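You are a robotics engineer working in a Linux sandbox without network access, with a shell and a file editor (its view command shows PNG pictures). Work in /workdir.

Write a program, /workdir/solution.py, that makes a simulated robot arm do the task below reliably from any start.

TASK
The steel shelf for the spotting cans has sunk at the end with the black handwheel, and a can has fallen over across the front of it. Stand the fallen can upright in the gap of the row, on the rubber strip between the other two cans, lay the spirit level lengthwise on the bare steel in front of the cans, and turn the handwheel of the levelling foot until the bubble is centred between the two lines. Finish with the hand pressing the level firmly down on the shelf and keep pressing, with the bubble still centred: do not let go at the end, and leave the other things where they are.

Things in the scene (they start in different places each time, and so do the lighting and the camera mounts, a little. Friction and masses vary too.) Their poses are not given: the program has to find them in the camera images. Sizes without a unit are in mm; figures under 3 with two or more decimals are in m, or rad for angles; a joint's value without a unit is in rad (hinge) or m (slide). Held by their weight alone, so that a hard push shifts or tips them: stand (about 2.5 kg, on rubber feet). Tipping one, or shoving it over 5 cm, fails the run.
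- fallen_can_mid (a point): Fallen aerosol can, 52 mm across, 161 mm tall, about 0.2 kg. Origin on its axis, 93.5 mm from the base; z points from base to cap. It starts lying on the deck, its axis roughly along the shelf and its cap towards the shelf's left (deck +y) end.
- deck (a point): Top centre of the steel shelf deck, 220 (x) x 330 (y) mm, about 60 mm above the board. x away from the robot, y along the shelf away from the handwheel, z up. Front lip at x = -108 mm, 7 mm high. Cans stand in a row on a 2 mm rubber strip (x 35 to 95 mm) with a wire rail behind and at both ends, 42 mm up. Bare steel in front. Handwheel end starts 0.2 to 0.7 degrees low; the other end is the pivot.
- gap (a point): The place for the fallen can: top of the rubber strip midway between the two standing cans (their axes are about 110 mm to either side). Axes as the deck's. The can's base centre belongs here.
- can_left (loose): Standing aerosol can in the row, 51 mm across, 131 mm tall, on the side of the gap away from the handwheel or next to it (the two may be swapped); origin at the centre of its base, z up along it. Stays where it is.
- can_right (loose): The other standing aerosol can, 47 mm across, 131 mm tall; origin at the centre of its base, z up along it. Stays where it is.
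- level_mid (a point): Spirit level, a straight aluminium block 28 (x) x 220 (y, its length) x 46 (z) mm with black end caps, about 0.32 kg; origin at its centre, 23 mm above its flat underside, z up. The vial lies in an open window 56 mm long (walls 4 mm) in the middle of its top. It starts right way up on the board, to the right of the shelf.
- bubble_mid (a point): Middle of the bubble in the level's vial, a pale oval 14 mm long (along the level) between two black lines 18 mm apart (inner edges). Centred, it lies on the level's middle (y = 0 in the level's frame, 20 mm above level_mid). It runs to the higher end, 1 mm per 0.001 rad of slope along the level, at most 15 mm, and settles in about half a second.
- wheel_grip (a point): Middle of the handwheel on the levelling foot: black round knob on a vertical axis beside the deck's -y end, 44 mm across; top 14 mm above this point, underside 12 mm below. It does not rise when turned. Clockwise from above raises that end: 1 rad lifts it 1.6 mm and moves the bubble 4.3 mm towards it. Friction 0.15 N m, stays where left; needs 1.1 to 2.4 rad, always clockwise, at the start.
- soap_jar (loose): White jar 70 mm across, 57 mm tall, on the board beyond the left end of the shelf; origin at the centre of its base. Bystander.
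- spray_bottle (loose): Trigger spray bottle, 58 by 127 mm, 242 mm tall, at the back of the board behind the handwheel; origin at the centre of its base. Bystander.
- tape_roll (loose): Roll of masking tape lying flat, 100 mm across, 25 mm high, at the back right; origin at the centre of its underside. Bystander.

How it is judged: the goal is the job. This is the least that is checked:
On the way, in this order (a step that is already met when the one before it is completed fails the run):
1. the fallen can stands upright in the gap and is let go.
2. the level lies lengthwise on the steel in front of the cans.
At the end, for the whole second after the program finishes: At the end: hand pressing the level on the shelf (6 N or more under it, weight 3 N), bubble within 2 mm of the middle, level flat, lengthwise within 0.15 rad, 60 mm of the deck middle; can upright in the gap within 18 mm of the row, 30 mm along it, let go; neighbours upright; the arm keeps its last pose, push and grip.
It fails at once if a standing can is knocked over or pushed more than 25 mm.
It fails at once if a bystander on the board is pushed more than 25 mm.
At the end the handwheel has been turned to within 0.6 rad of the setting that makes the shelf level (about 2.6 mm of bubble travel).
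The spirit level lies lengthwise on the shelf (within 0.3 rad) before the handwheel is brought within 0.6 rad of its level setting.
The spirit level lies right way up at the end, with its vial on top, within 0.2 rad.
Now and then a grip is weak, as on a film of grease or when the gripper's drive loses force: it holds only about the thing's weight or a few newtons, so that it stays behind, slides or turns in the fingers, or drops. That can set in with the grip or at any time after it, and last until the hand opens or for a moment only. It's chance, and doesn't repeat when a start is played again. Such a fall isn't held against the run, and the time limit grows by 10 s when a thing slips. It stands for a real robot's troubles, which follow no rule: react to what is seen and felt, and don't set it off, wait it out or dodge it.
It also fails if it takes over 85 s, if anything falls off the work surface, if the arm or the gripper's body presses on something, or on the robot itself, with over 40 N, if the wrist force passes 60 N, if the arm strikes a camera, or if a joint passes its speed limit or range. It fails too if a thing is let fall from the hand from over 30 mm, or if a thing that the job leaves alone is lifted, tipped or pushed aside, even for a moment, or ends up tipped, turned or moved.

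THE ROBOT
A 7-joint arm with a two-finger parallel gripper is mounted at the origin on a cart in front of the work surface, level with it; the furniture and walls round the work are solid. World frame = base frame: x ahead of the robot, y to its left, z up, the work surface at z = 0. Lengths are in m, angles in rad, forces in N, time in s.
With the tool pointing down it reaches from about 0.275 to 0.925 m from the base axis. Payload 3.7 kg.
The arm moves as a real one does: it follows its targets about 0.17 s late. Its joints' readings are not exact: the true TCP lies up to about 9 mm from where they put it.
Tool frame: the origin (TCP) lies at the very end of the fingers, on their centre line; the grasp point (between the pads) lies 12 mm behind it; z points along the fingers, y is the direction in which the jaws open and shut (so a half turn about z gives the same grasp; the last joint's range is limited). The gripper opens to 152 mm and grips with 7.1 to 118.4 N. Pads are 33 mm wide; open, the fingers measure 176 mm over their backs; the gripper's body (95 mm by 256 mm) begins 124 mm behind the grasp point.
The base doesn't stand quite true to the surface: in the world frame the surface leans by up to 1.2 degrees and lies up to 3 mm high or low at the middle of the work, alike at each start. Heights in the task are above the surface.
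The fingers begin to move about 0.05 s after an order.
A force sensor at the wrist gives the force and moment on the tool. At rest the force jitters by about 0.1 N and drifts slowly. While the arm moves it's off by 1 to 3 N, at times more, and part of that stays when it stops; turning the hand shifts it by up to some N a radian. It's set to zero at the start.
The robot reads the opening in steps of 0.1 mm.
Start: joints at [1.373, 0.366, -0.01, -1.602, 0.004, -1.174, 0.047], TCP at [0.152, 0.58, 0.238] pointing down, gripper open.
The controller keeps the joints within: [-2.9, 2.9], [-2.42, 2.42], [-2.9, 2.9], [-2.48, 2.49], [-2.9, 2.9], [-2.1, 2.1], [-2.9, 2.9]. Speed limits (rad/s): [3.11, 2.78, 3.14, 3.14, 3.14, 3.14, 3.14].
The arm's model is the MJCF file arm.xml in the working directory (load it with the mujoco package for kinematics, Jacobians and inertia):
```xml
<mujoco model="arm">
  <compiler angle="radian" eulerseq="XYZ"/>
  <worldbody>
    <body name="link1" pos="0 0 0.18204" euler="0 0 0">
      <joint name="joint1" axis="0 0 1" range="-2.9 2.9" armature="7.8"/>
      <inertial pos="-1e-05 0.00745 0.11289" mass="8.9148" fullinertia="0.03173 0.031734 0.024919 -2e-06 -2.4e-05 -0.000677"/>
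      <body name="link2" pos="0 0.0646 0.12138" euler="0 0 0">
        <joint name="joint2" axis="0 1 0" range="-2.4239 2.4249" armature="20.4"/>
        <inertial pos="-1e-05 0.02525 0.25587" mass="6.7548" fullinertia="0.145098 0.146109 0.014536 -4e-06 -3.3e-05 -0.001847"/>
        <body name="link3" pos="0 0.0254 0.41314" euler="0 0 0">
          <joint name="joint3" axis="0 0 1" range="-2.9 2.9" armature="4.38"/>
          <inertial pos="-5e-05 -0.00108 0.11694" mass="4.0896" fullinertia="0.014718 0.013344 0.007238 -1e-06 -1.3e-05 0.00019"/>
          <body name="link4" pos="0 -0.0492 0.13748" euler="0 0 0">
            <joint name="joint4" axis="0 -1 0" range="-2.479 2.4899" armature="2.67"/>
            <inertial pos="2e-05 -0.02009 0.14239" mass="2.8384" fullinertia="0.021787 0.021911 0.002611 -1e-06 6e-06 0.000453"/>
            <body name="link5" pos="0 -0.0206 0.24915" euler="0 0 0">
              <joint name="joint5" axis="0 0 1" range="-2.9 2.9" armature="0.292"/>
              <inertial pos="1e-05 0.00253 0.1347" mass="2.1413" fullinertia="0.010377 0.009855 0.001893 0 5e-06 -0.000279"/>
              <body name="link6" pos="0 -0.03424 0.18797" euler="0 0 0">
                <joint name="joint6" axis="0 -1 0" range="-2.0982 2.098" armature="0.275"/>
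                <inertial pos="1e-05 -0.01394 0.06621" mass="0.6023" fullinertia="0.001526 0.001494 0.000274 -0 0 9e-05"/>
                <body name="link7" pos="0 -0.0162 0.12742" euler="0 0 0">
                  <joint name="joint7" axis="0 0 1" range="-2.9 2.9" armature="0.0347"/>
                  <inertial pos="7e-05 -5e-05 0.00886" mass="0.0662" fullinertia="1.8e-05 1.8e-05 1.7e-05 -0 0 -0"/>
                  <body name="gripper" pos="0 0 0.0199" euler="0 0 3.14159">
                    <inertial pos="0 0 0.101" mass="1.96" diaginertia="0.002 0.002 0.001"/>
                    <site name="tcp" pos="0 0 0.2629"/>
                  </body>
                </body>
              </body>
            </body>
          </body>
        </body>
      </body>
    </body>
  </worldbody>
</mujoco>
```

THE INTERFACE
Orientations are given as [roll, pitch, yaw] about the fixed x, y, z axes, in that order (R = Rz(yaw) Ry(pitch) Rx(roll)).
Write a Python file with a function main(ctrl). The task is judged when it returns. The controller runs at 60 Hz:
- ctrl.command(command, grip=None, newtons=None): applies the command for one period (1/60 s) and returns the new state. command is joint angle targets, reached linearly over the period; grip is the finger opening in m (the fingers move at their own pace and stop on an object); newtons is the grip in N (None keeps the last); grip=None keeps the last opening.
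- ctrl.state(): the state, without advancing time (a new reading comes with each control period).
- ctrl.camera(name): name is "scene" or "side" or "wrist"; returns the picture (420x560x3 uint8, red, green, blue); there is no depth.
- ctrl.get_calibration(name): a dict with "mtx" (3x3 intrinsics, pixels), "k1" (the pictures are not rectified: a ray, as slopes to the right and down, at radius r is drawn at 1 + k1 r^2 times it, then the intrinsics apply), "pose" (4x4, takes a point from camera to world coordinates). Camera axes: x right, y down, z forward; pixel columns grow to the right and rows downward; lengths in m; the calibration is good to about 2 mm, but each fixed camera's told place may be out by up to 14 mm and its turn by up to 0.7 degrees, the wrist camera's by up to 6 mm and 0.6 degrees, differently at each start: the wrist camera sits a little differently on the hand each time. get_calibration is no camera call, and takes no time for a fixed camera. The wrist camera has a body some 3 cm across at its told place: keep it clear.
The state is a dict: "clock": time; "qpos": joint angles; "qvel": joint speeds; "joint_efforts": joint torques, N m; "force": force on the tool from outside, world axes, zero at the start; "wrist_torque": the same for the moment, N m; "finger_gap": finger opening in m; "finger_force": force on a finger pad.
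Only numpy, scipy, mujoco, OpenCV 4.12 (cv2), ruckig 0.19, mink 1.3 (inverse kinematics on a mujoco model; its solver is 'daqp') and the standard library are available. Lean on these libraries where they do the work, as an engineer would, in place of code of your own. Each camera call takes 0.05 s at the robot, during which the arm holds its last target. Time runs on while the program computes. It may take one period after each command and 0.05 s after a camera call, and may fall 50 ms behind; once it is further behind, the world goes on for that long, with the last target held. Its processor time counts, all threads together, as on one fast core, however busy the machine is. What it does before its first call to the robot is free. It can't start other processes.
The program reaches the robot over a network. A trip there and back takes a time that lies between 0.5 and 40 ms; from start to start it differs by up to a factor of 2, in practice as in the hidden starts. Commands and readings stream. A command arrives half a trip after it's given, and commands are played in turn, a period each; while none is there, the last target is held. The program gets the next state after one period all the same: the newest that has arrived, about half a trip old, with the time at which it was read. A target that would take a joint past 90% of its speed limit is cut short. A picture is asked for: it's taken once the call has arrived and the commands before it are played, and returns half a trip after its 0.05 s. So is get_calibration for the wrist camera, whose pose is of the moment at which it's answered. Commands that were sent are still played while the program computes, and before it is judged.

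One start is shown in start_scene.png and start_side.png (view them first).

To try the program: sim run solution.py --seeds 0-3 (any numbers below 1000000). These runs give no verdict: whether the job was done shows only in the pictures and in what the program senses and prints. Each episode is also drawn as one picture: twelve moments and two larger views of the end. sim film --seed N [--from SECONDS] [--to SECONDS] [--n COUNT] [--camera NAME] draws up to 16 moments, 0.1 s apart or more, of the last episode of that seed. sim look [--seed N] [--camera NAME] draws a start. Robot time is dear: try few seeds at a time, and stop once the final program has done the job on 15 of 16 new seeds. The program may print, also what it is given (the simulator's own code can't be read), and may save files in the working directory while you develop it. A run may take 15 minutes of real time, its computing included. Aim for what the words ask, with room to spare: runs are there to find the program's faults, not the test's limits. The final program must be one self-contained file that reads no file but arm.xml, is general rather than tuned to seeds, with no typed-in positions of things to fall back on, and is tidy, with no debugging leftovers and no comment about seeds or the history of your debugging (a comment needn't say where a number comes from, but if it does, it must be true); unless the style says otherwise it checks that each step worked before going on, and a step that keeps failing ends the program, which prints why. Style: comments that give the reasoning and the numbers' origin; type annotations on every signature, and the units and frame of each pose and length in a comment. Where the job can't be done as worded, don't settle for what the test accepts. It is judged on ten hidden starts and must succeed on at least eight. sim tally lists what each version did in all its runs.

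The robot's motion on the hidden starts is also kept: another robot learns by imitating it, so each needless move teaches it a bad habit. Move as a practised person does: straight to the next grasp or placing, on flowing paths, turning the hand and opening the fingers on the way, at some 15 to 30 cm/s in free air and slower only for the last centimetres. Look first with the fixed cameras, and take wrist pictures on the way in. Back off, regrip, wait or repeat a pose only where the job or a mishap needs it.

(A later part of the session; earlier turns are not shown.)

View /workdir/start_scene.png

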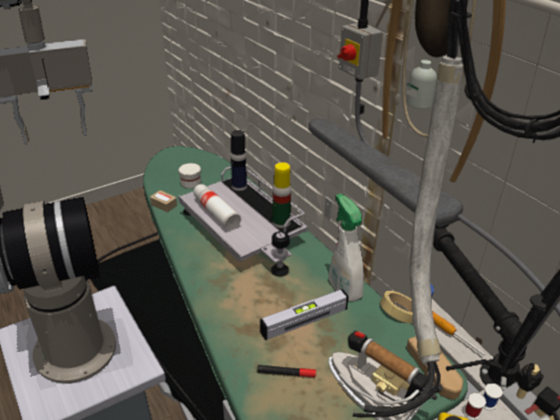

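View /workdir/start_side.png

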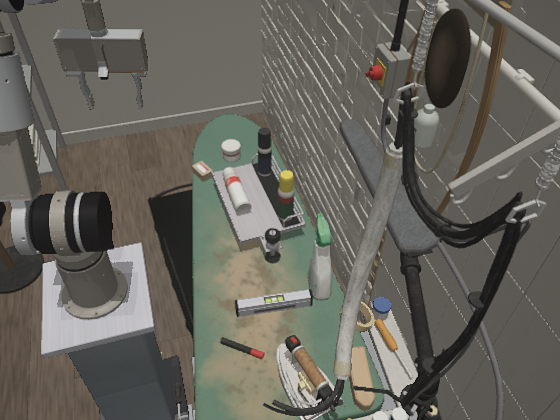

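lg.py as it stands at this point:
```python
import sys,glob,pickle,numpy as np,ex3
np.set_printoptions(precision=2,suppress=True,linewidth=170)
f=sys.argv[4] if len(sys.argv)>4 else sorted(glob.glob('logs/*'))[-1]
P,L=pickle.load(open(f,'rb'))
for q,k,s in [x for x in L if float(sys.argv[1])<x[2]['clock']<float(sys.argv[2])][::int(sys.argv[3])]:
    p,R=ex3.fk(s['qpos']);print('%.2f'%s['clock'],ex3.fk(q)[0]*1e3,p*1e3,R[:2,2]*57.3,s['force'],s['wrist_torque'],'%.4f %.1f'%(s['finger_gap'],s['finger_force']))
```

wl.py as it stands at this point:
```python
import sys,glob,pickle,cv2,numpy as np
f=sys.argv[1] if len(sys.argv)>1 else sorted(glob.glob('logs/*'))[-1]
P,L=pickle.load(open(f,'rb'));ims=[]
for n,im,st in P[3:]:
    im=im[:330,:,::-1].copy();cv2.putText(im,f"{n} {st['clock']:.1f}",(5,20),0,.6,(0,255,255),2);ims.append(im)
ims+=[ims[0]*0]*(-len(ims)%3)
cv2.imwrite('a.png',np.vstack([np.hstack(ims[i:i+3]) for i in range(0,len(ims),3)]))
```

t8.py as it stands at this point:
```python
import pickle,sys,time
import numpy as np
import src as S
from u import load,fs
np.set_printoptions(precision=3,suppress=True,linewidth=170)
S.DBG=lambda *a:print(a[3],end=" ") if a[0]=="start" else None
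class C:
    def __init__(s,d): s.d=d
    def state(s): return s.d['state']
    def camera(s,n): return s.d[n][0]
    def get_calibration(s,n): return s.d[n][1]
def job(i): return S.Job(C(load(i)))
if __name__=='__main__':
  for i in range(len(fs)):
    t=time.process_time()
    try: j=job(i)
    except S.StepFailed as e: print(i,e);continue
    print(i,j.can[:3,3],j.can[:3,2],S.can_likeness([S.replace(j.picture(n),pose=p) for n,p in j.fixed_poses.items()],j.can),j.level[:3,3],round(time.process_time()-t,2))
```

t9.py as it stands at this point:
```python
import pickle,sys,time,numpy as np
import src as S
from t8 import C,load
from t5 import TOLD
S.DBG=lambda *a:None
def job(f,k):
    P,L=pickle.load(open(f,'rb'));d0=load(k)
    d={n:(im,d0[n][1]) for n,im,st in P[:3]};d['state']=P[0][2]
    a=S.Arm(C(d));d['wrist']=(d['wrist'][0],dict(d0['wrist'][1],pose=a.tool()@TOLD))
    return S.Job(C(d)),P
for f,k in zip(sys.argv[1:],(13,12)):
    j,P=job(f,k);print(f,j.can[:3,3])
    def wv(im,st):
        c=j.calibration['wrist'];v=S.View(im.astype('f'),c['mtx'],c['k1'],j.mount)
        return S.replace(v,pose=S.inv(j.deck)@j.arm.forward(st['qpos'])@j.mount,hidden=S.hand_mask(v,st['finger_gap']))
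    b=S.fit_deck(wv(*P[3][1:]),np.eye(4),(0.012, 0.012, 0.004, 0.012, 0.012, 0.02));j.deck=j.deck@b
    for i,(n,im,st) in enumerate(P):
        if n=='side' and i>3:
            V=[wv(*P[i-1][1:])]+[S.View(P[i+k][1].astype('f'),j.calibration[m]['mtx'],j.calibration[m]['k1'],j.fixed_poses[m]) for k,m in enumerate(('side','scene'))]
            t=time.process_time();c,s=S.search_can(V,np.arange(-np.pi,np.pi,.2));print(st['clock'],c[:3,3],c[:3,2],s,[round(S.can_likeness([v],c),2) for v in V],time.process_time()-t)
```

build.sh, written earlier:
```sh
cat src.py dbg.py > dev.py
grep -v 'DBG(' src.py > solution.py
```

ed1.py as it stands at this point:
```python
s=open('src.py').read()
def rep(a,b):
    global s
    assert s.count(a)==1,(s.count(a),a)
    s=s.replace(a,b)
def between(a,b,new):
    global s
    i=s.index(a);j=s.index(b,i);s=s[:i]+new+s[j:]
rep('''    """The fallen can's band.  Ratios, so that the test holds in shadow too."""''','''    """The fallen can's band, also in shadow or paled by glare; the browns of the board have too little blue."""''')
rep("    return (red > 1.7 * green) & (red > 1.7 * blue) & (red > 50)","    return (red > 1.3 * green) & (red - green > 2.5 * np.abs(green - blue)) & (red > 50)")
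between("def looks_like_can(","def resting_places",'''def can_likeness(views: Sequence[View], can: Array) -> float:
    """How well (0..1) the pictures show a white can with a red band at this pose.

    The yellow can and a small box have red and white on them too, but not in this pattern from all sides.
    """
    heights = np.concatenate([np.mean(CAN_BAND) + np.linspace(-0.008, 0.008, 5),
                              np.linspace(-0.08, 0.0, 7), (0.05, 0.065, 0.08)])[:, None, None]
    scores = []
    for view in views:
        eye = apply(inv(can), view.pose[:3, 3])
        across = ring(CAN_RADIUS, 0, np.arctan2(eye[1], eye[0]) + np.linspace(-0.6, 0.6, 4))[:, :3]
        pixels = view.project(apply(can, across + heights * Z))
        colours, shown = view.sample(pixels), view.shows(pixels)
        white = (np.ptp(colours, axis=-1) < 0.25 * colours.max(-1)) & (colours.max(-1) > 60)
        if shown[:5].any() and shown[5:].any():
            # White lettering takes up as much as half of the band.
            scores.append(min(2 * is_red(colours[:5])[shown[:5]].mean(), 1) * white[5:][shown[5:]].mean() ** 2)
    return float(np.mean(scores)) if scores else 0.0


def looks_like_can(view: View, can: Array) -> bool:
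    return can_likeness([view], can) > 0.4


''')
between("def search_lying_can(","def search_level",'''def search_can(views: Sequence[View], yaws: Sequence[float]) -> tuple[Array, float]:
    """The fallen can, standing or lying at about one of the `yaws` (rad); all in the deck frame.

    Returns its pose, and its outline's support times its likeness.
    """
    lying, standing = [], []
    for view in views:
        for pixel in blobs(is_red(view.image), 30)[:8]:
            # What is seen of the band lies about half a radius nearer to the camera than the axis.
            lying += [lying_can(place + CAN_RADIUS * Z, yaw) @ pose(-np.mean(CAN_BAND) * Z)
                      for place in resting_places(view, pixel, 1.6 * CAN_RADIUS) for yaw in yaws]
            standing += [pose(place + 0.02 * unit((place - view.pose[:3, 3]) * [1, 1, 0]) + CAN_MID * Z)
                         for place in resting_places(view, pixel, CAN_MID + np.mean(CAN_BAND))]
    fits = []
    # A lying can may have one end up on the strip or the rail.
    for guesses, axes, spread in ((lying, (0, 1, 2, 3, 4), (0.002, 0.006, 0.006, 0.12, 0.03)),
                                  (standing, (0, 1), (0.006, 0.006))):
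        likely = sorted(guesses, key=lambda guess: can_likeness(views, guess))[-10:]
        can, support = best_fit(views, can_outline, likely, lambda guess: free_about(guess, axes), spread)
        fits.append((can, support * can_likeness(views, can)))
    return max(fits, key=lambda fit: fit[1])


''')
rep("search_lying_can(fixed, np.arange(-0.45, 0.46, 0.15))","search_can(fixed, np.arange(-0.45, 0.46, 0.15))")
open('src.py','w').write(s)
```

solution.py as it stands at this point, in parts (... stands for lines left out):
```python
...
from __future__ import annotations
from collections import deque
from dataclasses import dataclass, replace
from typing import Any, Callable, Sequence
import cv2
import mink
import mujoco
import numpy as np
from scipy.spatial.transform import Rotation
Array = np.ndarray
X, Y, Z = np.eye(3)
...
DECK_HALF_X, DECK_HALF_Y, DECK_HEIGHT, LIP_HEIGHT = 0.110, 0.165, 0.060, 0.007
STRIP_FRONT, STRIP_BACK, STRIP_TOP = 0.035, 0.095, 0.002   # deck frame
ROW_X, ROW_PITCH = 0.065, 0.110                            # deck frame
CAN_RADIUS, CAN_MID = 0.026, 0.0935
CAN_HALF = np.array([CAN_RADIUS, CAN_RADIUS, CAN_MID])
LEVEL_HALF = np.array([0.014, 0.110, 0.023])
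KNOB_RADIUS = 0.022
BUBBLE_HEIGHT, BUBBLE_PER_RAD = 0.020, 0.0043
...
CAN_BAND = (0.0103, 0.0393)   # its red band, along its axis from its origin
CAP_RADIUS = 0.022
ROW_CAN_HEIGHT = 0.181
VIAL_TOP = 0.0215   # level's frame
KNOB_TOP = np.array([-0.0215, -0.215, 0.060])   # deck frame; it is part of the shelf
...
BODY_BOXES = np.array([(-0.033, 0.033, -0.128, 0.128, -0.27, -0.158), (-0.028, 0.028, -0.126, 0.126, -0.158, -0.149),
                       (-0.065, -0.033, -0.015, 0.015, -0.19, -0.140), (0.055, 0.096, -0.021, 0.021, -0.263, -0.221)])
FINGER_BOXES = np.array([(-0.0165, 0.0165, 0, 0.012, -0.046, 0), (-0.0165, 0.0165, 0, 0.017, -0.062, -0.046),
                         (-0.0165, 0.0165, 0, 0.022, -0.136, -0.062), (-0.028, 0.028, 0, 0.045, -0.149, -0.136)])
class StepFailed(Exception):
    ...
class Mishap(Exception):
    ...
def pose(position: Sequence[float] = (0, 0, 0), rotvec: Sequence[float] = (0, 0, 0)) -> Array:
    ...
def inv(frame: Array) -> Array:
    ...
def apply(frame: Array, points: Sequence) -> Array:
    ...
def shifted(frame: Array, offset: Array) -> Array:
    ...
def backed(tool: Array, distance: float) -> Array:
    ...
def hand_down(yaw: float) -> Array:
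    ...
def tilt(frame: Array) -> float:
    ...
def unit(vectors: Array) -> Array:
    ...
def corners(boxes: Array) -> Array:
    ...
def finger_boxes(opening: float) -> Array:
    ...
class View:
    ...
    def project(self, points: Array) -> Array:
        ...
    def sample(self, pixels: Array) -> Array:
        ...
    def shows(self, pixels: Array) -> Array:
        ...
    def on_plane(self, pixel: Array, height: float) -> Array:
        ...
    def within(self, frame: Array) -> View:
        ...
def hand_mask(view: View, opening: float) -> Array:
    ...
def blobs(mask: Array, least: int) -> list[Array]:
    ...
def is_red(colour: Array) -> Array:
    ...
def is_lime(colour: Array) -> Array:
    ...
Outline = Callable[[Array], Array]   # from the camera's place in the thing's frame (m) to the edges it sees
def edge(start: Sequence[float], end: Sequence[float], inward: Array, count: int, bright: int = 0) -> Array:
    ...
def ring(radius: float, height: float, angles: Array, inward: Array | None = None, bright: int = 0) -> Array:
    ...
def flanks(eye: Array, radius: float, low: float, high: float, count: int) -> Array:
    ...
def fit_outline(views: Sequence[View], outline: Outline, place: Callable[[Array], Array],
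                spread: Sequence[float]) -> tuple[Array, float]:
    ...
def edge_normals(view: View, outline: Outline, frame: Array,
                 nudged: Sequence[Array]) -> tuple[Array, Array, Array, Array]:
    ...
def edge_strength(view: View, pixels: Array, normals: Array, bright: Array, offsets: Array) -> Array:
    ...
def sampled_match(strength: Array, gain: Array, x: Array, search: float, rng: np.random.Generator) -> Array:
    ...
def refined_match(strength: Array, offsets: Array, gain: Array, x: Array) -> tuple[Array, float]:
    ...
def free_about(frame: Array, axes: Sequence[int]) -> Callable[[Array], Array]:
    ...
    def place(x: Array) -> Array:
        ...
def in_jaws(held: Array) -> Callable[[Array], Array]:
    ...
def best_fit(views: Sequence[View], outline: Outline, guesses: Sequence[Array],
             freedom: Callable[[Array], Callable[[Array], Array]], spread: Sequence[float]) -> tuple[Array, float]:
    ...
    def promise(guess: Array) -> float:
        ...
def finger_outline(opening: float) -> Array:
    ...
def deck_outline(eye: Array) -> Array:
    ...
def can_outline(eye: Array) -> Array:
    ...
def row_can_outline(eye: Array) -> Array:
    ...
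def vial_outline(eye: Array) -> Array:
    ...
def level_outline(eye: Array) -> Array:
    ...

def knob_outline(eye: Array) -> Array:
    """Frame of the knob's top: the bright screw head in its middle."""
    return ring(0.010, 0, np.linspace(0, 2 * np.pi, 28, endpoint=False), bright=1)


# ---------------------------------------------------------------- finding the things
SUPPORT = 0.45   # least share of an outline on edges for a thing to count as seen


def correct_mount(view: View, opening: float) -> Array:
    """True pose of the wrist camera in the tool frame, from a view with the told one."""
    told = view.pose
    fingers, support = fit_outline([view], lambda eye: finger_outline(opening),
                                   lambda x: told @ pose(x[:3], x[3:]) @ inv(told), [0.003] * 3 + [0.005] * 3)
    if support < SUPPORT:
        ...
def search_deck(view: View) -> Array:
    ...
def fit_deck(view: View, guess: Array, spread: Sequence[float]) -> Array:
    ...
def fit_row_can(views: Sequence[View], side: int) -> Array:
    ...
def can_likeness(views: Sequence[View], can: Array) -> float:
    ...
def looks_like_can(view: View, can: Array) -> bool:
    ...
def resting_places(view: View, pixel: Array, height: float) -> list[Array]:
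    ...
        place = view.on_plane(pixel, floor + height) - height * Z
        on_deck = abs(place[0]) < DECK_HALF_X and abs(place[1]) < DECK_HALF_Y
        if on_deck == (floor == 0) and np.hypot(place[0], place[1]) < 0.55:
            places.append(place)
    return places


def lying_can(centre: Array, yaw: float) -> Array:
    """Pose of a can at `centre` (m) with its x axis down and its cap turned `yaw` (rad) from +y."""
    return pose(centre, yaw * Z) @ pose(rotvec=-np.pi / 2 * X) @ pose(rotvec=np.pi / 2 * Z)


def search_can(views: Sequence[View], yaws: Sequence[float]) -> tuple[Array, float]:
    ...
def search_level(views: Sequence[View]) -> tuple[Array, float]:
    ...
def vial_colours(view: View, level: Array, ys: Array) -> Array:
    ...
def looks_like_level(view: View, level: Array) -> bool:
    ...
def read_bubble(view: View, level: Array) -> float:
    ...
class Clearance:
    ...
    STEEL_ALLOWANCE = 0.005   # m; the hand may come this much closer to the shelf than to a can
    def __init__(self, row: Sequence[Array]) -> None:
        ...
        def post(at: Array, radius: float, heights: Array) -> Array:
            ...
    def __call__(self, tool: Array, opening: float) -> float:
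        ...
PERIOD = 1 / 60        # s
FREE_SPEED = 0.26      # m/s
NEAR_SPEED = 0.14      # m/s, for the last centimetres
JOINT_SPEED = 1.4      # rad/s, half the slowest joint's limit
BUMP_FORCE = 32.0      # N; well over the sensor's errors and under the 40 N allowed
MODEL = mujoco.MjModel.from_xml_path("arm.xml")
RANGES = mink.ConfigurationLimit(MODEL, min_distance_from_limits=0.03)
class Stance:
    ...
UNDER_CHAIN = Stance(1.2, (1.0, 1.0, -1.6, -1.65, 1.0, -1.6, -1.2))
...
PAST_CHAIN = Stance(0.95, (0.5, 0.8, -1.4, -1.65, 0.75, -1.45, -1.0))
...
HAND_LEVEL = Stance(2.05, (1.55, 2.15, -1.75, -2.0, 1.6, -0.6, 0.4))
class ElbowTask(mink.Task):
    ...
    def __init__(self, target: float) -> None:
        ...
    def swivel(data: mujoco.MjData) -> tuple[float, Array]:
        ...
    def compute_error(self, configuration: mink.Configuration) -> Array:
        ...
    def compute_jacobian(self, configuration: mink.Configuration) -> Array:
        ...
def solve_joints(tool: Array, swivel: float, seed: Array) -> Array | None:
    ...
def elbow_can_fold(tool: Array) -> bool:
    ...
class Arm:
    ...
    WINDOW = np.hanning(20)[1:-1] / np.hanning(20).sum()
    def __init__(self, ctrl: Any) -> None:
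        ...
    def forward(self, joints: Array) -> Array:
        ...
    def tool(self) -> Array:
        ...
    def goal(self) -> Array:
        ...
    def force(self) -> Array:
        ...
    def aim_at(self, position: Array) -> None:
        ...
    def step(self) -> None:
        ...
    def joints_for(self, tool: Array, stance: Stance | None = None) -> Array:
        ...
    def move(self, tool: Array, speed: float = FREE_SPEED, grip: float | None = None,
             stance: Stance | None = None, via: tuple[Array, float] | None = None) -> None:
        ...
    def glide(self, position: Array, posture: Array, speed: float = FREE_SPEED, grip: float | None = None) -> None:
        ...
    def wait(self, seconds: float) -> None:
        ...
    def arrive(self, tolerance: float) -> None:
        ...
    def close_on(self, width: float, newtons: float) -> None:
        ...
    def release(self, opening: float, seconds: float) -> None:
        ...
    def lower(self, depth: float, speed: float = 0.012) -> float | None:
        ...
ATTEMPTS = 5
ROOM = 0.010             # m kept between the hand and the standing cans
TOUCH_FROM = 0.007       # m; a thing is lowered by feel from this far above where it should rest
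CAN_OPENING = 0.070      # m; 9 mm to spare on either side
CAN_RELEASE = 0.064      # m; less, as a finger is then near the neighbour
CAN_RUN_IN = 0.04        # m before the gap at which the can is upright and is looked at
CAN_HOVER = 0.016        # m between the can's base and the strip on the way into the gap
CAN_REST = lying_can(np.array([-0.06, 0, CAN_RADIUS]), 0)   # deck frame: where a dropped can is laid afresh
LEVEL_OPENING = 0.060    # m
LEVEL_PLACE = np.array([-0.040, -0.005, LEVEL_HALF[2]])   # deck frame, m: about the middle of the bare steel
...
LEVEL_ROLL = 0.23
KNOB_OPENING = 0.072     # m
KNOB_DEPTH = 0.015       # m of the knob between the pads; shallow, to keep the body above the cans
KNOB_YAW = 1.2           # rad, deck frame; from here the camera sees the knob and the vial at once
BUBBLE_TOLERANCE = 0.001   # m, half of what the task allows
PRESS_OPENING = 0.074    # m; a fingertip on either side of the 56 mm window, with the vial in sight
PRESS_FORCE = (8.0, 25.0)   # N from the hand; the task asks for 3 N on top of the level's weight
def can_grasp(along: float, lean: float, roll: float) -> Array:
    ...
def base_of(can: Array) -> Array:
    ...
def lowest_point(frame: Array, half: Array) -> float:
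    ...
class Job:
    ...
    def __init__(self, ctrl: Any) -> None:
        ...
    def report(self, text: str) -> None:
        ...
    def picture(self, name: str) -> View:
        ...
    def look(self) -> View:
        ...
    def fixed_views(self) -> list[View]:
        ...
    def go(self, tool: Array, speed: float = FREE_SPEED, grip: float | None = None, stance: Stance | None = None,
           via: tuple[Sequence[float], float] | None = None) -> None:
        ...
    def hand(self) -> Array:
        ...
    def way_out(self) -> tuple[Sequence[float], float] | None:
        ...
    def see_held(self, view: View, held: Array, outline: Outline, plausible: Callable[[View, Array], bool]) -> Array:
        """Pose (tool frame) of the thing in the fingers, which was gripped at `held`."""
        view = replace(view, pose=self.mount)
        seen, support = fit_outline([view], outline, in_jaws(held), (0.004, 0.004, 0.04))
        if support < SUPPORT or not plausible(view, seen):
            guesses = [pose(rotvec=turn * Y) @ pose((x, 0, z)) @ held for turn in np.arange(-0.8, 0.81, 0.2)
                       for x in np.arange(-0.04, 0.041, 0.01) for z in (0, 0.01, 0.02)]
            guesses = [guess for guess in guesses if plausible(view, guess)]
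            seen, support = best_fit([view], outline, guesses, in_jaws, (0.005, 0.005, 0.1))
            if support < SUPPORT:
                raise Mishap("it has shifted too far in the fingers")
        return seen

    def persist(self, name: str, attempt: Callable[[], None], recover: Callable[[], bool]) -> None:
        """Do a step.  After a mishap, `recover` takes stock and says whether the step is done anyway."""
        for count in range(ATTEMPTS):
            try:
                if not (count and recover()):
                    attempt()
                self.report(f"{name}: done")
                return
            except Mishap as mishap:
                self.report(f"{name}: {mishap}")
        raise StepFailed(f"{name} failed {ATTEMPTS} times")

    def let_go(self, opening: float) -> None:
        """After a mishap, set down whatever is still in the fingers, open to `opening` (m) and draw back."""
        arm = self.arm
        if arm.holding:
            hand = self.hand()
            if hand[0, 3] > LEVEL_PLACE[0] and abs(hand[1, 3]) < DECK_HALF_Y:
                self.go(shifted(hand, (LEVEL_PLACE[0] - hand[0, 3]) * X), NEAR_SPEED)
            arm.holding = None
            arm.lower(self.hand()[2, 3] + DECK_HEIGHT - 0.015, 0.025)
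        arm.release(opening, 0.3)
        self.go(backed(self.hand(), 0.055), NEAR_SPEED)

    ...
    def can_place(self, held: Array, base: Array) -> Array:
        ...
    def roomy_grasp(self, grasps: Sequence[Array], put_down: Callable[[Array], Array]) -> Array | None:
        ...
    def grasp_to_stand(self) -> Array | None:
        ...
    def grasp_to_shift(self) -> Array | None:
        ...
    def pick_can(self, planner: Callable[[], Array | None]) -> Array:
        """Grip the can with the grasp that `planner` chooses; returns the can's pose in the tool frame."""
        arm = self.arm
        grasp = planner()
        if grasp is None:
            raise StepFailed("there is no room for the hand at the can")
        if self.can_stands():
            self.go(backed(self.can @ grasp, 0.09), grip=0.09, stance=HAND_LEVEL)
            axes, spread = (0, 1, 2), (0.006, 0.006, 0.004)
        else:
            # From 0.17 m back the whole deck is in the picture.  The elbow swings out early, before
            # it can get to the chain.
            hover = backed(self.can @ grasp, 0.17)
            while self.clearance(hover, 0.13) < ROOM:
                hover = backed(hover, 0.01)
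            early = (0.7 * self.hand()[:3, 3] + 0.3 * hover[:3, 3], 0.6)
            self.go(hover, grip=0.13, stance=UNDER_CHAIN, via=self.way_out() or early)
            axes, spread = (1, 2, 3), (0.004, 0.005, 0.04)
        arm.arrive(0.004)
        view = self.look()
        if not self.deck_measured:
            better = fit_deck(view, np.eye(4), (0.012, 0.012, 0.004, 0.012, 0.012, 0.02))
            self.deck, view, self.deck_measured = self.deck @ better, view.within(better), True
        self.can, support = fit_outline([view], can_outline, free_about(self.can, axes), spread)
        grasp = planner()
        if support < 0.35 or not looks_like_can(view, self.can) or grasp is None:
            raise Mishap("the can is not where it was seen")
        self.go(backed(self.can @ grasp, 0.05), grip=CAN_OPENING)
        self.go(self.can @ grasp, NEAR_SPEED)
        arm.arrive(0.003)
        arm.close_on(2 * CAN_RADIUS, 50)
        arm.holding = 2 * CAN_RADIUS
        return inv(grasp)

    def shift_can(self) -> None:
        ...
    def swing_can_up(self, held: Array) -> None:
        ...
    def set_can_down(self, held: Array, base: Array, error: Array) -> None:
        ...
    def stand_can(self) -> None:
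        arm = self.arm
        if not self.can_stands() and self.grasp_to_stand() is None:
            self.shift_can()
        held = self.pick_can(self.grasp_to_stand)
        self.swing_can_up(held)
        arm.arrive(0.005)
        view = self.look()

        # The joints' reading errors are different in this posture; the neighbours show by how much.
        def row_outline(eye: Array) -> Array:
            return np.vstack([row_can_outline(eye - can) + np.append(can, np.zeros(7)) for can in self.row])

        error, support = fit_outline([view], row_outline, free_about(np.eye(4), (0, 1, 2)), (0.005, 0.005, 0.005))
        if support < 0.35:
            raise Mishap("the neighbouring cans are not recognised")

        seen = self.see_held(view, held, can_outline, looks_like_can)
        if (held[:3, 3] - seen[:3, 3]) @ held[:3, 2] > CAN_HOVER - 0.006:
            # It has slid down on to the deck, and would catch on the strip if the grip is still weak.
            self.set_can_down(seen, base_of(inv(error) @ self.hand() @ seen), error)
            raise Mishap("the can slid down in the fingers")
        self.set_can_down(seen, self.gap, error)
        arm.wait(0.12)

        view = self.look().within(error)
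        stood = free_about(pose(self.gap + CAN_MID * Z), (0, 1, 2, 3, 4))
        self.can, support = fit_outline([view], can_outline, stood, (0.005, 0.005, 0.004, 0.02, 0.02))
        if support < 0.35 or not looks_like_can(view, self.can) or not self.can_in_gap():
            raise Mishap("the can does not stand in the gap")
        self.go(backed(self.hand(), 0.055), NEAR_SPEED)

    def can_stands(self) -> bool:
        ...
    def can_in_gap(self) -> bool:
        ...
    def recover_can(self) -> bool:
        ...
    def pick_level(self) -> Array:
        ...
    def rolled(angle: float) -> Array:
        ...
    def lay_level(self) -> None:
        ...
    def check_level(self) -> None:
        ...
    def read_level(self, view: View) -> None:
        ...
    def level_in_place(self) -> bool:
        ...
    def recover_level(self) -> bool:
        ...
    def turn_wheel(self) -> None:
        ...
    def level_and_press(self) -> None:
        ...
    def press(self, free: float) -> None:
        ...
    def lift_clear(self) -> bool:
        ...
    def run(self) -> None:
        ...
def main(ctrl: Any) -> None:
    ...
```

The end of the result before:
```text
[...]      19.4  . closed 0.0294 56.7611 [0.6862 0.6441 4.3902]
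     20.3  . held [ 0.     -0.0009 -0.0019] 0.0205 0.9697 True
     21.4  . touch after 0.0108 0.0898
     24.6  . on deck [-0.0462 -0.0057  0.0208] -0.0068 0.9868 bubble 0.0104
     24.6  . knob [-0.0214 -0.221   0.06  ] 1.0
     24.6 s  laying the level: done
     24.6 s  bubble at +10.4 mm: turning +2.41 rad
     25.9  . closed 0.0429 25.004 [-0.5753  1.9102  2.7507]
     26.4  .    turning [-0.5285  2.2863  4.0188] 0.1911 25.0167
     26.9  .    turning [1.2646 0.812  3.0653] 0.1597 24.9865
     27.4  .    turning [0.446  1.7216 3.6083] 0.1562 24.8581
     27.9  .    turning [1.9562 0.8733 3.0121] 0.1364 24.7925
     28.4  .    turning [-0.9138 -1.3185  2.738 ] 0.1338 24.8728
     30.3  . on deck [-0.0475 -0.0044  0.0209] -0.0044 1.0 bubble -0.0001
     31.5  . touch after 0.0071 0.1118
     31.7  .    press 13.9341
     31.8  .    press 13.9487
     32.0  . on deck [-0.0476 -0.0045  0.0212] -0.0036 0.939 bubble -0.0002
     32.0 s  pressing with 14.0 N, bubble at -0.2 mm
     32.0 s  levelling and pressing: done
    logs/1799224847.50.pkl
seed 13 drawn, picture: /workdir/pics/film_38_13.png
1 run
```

```bash
cd /workdir && python lg.py 16.9 17.4 1 logs/1799224822.84.pkl
```

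View /workdir/pics/film_39_12.png

```text
16.91 [491.58 220.64  70.91] [491.57 220.64  75.04] [13.97  9.32] [-0.2   0.51  0.76] [-0.24  0.47  0.03] 0.0293 0.3
16.93 [491.58 220.65  70.5 ] [491.58 220.65  74.63] [13.97  9.32] [-0.01  0.29  0.98] [-0.25  0.46 -0.  ] 0.0293 0.3
16.94 [491.58 220.65  70.08] [491.58 220.65  74.21] [13.96  9.32] [-0.07  0.63  0.6 ] [-0.24  0.47  0.03] 0.0293 0.3
16.96 [491.58 220.65  69.67] [491.58 220.65  73.79] [13.96  9.32] [0.01 0.49 0.76] [-0.27  0.45  0.05] 0.0293 0.3
16.98 [491.58 220.65  69.25] [491.58 220.65  73.38] [13.96  9.31] [-0.46  0.35  0.81] [-0.26  0.45  0.03] 0.0293 0.3
16.99 [491.58 220.65  68.84] [491.58 220.65  72.97] [13.96  9.31] [-0.31  0.38  0.54] [-0.24  0.46  0.04] 0.0293 0.3
17.01 [491.58 220.65  68.42] [491.58 220.65  72.55] [13.95  9.31] [-0.17  0.26  0.53] [-0.25  0.45  0.05] 0.0293 0.3
17.02 [491.58 220.65  68.01] [491.58 220.65  72.13] [13.95  9.3 ] [0.   0.07 0.62] [-0.24  0.44  0.04] 0.0293 0.3
17.04 [491.58 220.65  67.59] [491.58 220.65  71.72] [13.95  9.3 ] [-0.01  0.02  0.7 ] [-0.25  0.48  0.02] 0.0293 0.3
17.06 [491.58 220.65  67.18] [491.58 220.66  71.31] [13.95  9.3 ] [-0.3   0.06  1.94] [-0.21  0.43  0.05] 0.0293 0.9
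17.07 [491.58 220.65  66.76] [491.62 220.66  70.94] [13.95  9.3 ] [-1.11  0.25  6.71] [-0.05  0.41  0.07] 0.0293 3.5
17.09 [491.58 220.65  66.35] [491.65 220.68  70.63] [13.95  9.3 ] [-2.54  0.32 13.97] [0.14 0.57 0.11] 0.0293 7.3
17.11 [491.56 220.62  70.77] [491.69 220.7   70.39] [13.95  9.3 ] [-4.44 -0.01 21.63] [0.3  0.79 0.16] 0.0293 11.1
17.12 [491.58 220.65  70.77] [491.7  220.69  70.2 ] [13.94  9.31] [-6.65  0.21 28.31] [0.6  1.07 0.23] 0.0293 14.4
17.14 [491.58 220.65  70.77] [491.74 220.7   70.06] [13.94  9.32] [-9.12  0.49 33.99] [0.93 1.5  0.35] 0.0293 17.2
17.16 [491.58 220.65  70.77] [491.78 220.66  69.96] [13.94  9.33] [-10.89   1.56  38.13] [1.34 1.83 0.45] 0.0293 19.5
17.18 [491.78 220.66  69.96] [491.9  220.61  69.93] [13.96  9.33] [-8.46  2.17 38.52] [1.72 1.28 0.38] 0.0295 20.2
17.19 [491.78 220.66  69.96] [492.21 220.58  70.03] [14.    9.32] [-1.23  1.09 37.5 ] [ 1.23 -0.48  0.08] 0.0304 19.1
17.21 [491.78 220.66  69.96] [492.69 220.52  70.17] [14.06  9.31] [ 3.92  1.32 39.85] [ 1.34 -2.13 -0.11] 0.0318 19.9
17.23 [491.78 220.66  69.96] [493.25 220.43  70.29] [14.13  9.29] [ 5.09  2.25 43.6 ] [ 1.63 -2.55 -0.08] 0.0331 21.6
17.24 [491.78 220.66  69.96] [493.77 220.35  70.4 ] [14.2   9.28] [ 7.79  2.58 45.19] [ 1.81 -3.48 -0.19] 0.0344 22.8
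17.26 [491.78 220.66  69.96] [494.37 220.26  70.54] [14.28  9.26] [11.85  2.45 47.58] [ 2.01 -4.55 -0.32] 0.0357 24.1
17.27 [491.78 220.66  69.96] [495.05 220.15  70.7 ] [14.38  9.25] [15.23  2.49 50.68] [ 2.21 -5.57 -0.4 ] 0.0373 25.6
17.29 [491.78 220.66  69.96] [495.76 220.05  70.87] [14.47  9.23] [18.21  3.05 54.19] [ 2.38 -6.59 -0.5 ] 0.0391 27.4
17.31 [491.78 220.66  69.96] [496.52 219.93  71.05] [14.58  9.21] [21.55  3.93 57.49] [ 2.65 -7.62 -0.6 ] 0.0409 29.2
17.32 [491.78 220.66  69.96] [497.3  219.79  71.27] [14.68  9.19] [25.15  4.85 58.78] [ 3.01 -8.59 -0.69] 0.0426 29.7
```

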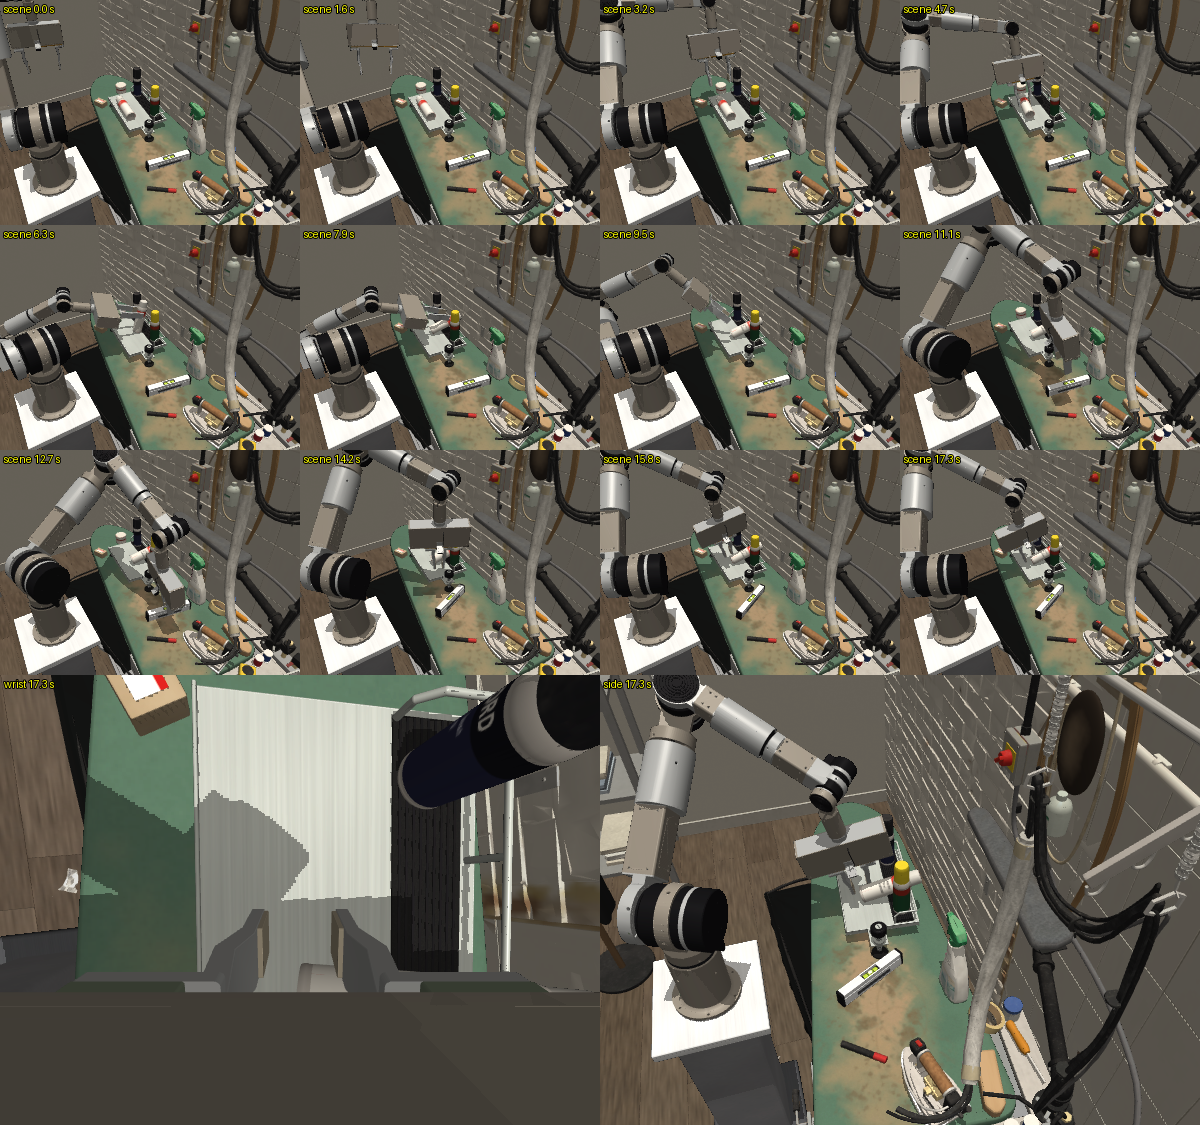

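```bash
cd /workdir && python wl.py logs/1799224822.84.pkl; cp a.png b.png; python wl.py logs/1799224847.50.pkl
```

View /workdir/b.png

View /workdir/a.png

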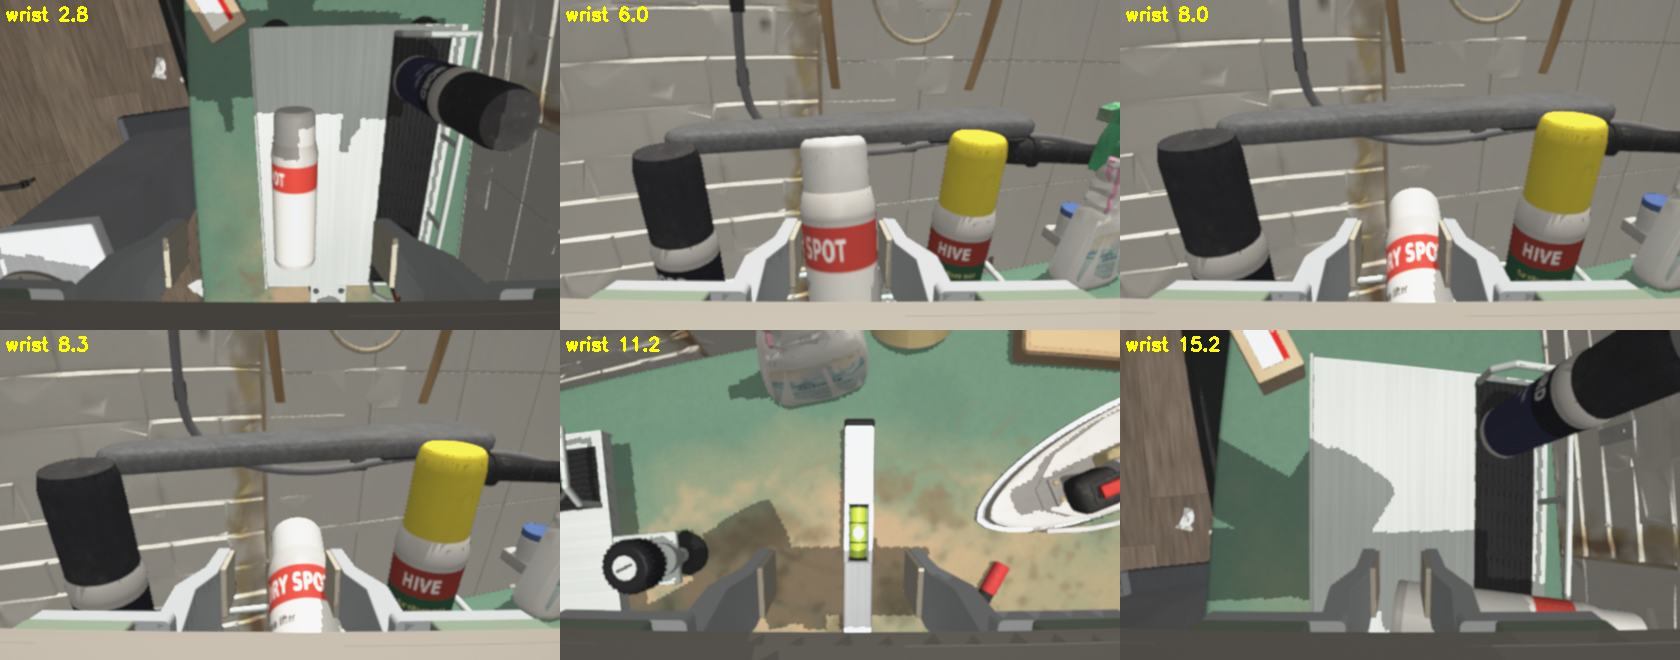

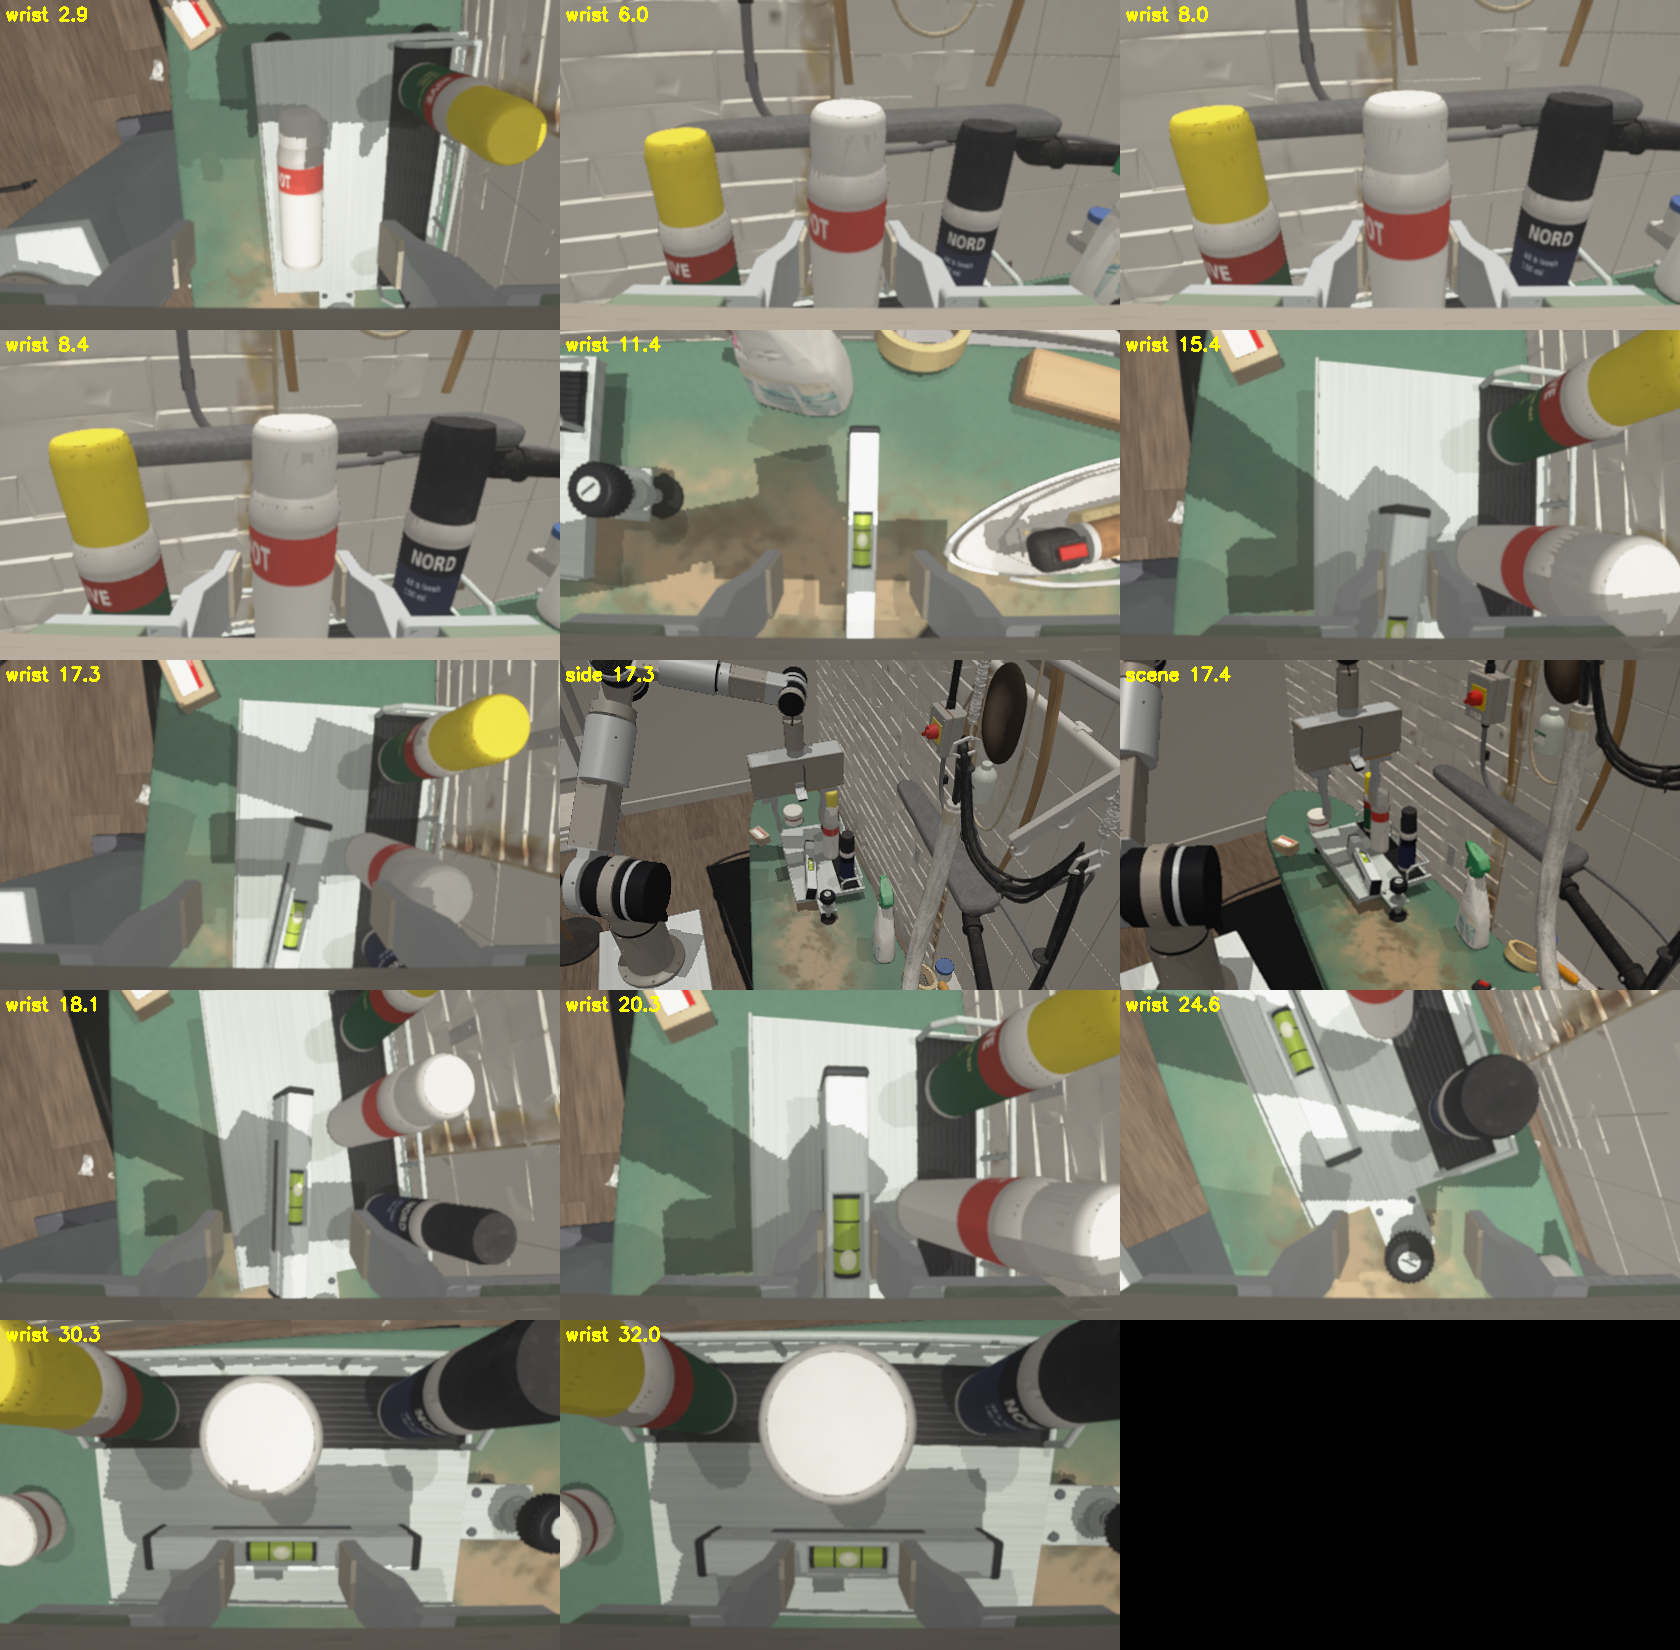

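```bash
cd /workdir && cat > ed3.py <<'E'
exec(open('ed1.py').read().split("rep('''")[0])
rep('''SUPPORT = 0.45   # least share of an outline on edges for a thing to count as seen
''','''SUPPORT = 0.45   # least share of an outline on edges for a thing to count as seen
SURE = 0.8       # close up a true fit has over 0.9, while a chance match can reach 0.6
''')
between("def lying_can(","def search_level",'''def lying_can(centre: Array, yaw: float, slope: float = 0.0) -> Array:
    """Pose of a can at `centre` (m), its x axis down, its cap turned `yaw` from +y and raised by `slope` (rad)."""
    return pose(centre, yaw * Z) @ pose(rotvec=(slope - np.pi / 2) * X) @ pose(rotvec=np.pi / 2 * Z)


def on_side(can: Array) -> Callable[[Array], Array]:
    """Parameters for a lying can: shifts across and along it (m) and a turn (rad); if it is propped up,
    its height (m) and slope (rad) too."""
    propped = can[2, 2] > 0.1
    return lambda x: can @ pose((x[3] * propped, x[0], x[1]), (x[2], x[4] * propped, 0))


def search_can(views: Sequence[View], yaws: Sequence[float]) -> tuple[Array, float]:
    """The fallen can, standing or lying at about one of the `yaws` (rad); all in the deck frame.

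    Returns its pose, and its outline's support times its likeness.
    """
    band = np.mean(CAN_BAND)
    lying, standing = [], []
    for view in views:
        for pixel in blobs(is_red(view.image), 30)[:8]:
            # What is seen of the band lies about 0.6 of the radius nearer to the camera than the axis.
            lying += [lying_can(place + CAN_RADIUS * Z, yaw) @ pose(-band * Z)
                      for place in resting_places(view, pixel, 1.6 * CAN_RADIUS) for yaw in yaws]
            standing += [pose(place + 0.02 * unit((place - view.pose[:3, 3]) * [1, 1, 0]) + CAN_MID * Z)
                         for place in resting_places(view, pixel, CAN_MID + band)]
            # A can that has toppled into the gap is propped up by the rail behind it.
            for slope in (0.3, 0.45):
                at = view.on_plane(pixel, 1.6 * CAN_RADIUS + (CAN_MID + band) * np.sin(slope)) - 0.6 * CAN_RADIUS * Z
                if np.hypot(at[0] - ROW_X, at[1]) < ROW_PITCH:
                    lying += [lying_can(at, yaw, slope) @ pose(-band * Z) for yaw in yaws if np.sin(yaw) < -0.6]
    fits = []
    for guesses, freedom, spread in ((lying, on_side, (0.006, 0.006, 0.12, 0.006, 0.08)),
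                                     (standing, lambda can: free_about(can, (0, 1)), (0.006, 0.006))):
        likely = sorted(guesses, key=lambda guess: can_likeness(views, guess))[-10:]
        can, support = best_fit(views, can_outline, likely, freedom, spread)
        fits.append((can, support * can_likeness(views, can)))
    return max(fits, key=lambda fit: fit[1])


''')
rep("            axes, spread = (0, 1, 2), (0.006, 0.006, 0.004)","            freedom, spread = free_about(self.can, (0, 1, 2)), (0.006, 0.006, 0.004)")
rep("            axes, spread = (1, 2, 3), (0.004, 0.005, 0.04)","            freedom, spread = on_side(self.can), (0.004, 0.005, 0.04, 0.004, 0.04)")
rep("fit_outline([view], can_outline, free_about(self.can, axes), spread)","fit_outline([view], can_outline, freedom, spread)")
rep("if support < 0.35 or not looks_like_can(view, self.can) or grasp is None","if support < SUPPORT or not looks_like_can(view, self.can) or grasp is None")
rep("if support < 0.35 or not looks_like_can(view, self.can) or not self.can_in_gap()","if support < SURE or not looks_like_can(view, self.can) or not self.can_in_gap()")
rep('raise Mishap("the can does not stand in the gap")','raise Mishap("the can is not seen standing in the gap")')
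between("        if support < SUPPORT or not plausible(view, seen):","    def persist",'''        if support < SURE or not plausible(view, seen):
            guesses = [pose(rotvec=turn * Y) @ pose((x, 0, z)) @ held for turn in np.arange(-0.75, 0.76, 0.15)
                       for x in np.arange(-0.04, 0.041, 0.008) for z in (-0.015, 0, 0.015)]
            guesses = [guess for guess in guesses if plausible(view, guess)]
            seen, support = best_fit([view], outline, guesses + [seen], in_jaws, (0.005, 0.008, 0.1))
            DBG("held again", (inv(held) @ seen)[:3, 3], tilt(inv(held) @ seen), support)
            if support < 0.65 or not plausible(view, seen):
                raise Mishap("it is not seen between the fingers")
        return seen

''')
between("        if arm.holding:\n            hand","        arm.release(opening, 0.3)",'''        if arm.holding:
            hand = self.hand()
            over_deck = abs(hand[0, 3]) < DECK_HALF_X + 0.03 and abs(hand[1, 3]) < DECK_HALF_Y + 0.03
            if over_deck and hand[0, 3] > LEVEL_PLACE[0]:
                self.go(shifted(hand, (LEVEL_PLACE[0] - hand[0, 3]) * X), NEAR_SPEED)
            arm.holding = None
            # The fingertips stop 20 mm up at the latest, since those of a rolled hand go down as it opens.
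            arm.lower(hand[2, 3] + DECK_HEIGHT * (not over_deck) - 0.024)
''')
open('src.py','w').write(s)
E
python ed3.py && sh build.sh && python t8.py | cut -c1-70 && cat > t10.py <<'E'
import sys;sys.argv=sys.argv[:1]
from t9 import *
np.set_printoptions(precision=4)
for f,k,al in (('logs/1799224822.84.pkl',12,.005),('logs/1799224847.50.pkl',13,-.0025),('logs/1799224498.73.pkl',13,-.0025)):
    S.DBG=lambda *a:None
    j,P=job(f,k);S.DBG=print;print(f)
    for n,im,st in P[4:7]:
        c=j.calibration['wrist'];v=S.View(im.astype('f'),c['mtx'],c['k1'],j.mount);v=S.replace(v,hidden=S.hand_mask(v,st['finger_gap']))
        t=time.process_time()
        try: j.see_held(v,S.inv(S.can_grasp(al,.26,0)),S.can_outline,S.looks_like_can)
        except S.Mishap as e: print(e)
        print('   ',time.process_time()-t)
E
python t10.py
```

```text
0.9270833333333334 0 [-0.048 -0.02   0.026] [0.065 0.998 0.   ] 1.0 [ 
0.9635416666666666 1 [-0.063  0.025  0.026] [0.013 1.    0.   ] 1.0 [-
0.9583333333333334 2 [-0.073  0.011  0.026] [-0.109  0.994  0.   ] 1.0
0.9322916666666666 3 [-0.069  0.018  0.026] [-0.003  1.     0.   ] 1.0
0.9499137369791667 4 [-0.074  0.035  0.026] [-0.05   0.999  0.   ] 0.9
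0.9010416666666666 5 [-0.061  0.023  0.026] [0.048 0.999 0.   ] 1.0 [-
0.9322916666666666 6 [-0.078  0.036  0.026] [-0.041  0.999  0.   ] 1.0
0.9583333333333334 7 [-0.076  0.029  0.026] [-0.058  0.998  0.   ] 1.0
0.9322916666666666 8 [-0.069 -0.014  0.026] [0.055 0.999 0.   ] 1.0 [-
0.8802083333333334 9 [-0.076  0.028  0.026] [-0.066  0.998  0.   ] 1.0
0.96875 10 [-0.071  0.024  0.026] [-0.099  0.995  0.   ] 1.0 [-0.072 -
0.8958333333333334 11 [-0.066 -0.005  0.026] [-0.071  0.997  0.   ] 1.
0.9583333333333334 12 [-0.07  -0.008  0.026] [0.041 0.999 0.   ] 1.0 [
0.953125 13 [-0.07   0.003  0.026] [0.054 0.999 0.   ] 1.0 [-0.044 -0.
logs/1799224822.84.pkl
held [-0.002   0.     -0.0034] 0.03251416060229607 0.46938775510204084 True
held again [0.0058 0.     0.009 ] 0.37255308123090125 0.6911764705882353
    0.1641456670000001
held [ 0.0047  0.     -0.0046] 0.014148445603915765 0.5769230769230769 True
held again [ 0.0371  0.     -0.0022] 1.0355652060626386 0.8229166666666666
it is not seen between the fingers
    0.14708194299999988
held [-0.0087  0.     -0.0018] 0.0032467130024930553 0.47058823529411764 True
held again [0.001  0.     0.0183] 0.8226191653652217 0.65625
it is not seen between the fingers
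    0.15086926599999995
logs/1799224847.50.pkl
held [ 0.0031  0.     -0.002 ] 0.034963672088867775 0.9636363636363636 True
    0.007928566999999997
held [-0.0075  0.     -0.0017] 0.03302372300827723 0.7884615384615384 True
held again [-0.0112  0.      0.0025] 0.013671772049998582 0.7358490566037735
    0.15835676199999993
held [ 0.0033  0.     -0.0052] 0.03265450659535523 0.43243243243243246 True
held again [0.0146 0.     0.0095] 0.34884011985942115 0.4883720930232558
it is not seen between the fingers
    0.16848898000000023
logs/1799224498.73.pkl
held [ 0.001   0.     -0.0101] 0.006909507174640534 0.9615384615384616 True
    0.007827626000000087
held [-0.0103  0.     -0.0041] 0.04533685007600857 0.4444444444444444 False
held again [-0.0057  0.     -0.0141] 0.4287143836240461 0.6351351351351351
it is not seen between the fingers
    0.12382201599999965
held [ 0.0106  0.     -0.0066] 0.004714015359521535 0.2236842105263158 False
held again [ 0.0224  0.     -0.0055] 0.11936352397001583 0.32051282051282054
it is not seen between the fingers
    0.0782535900000001
```

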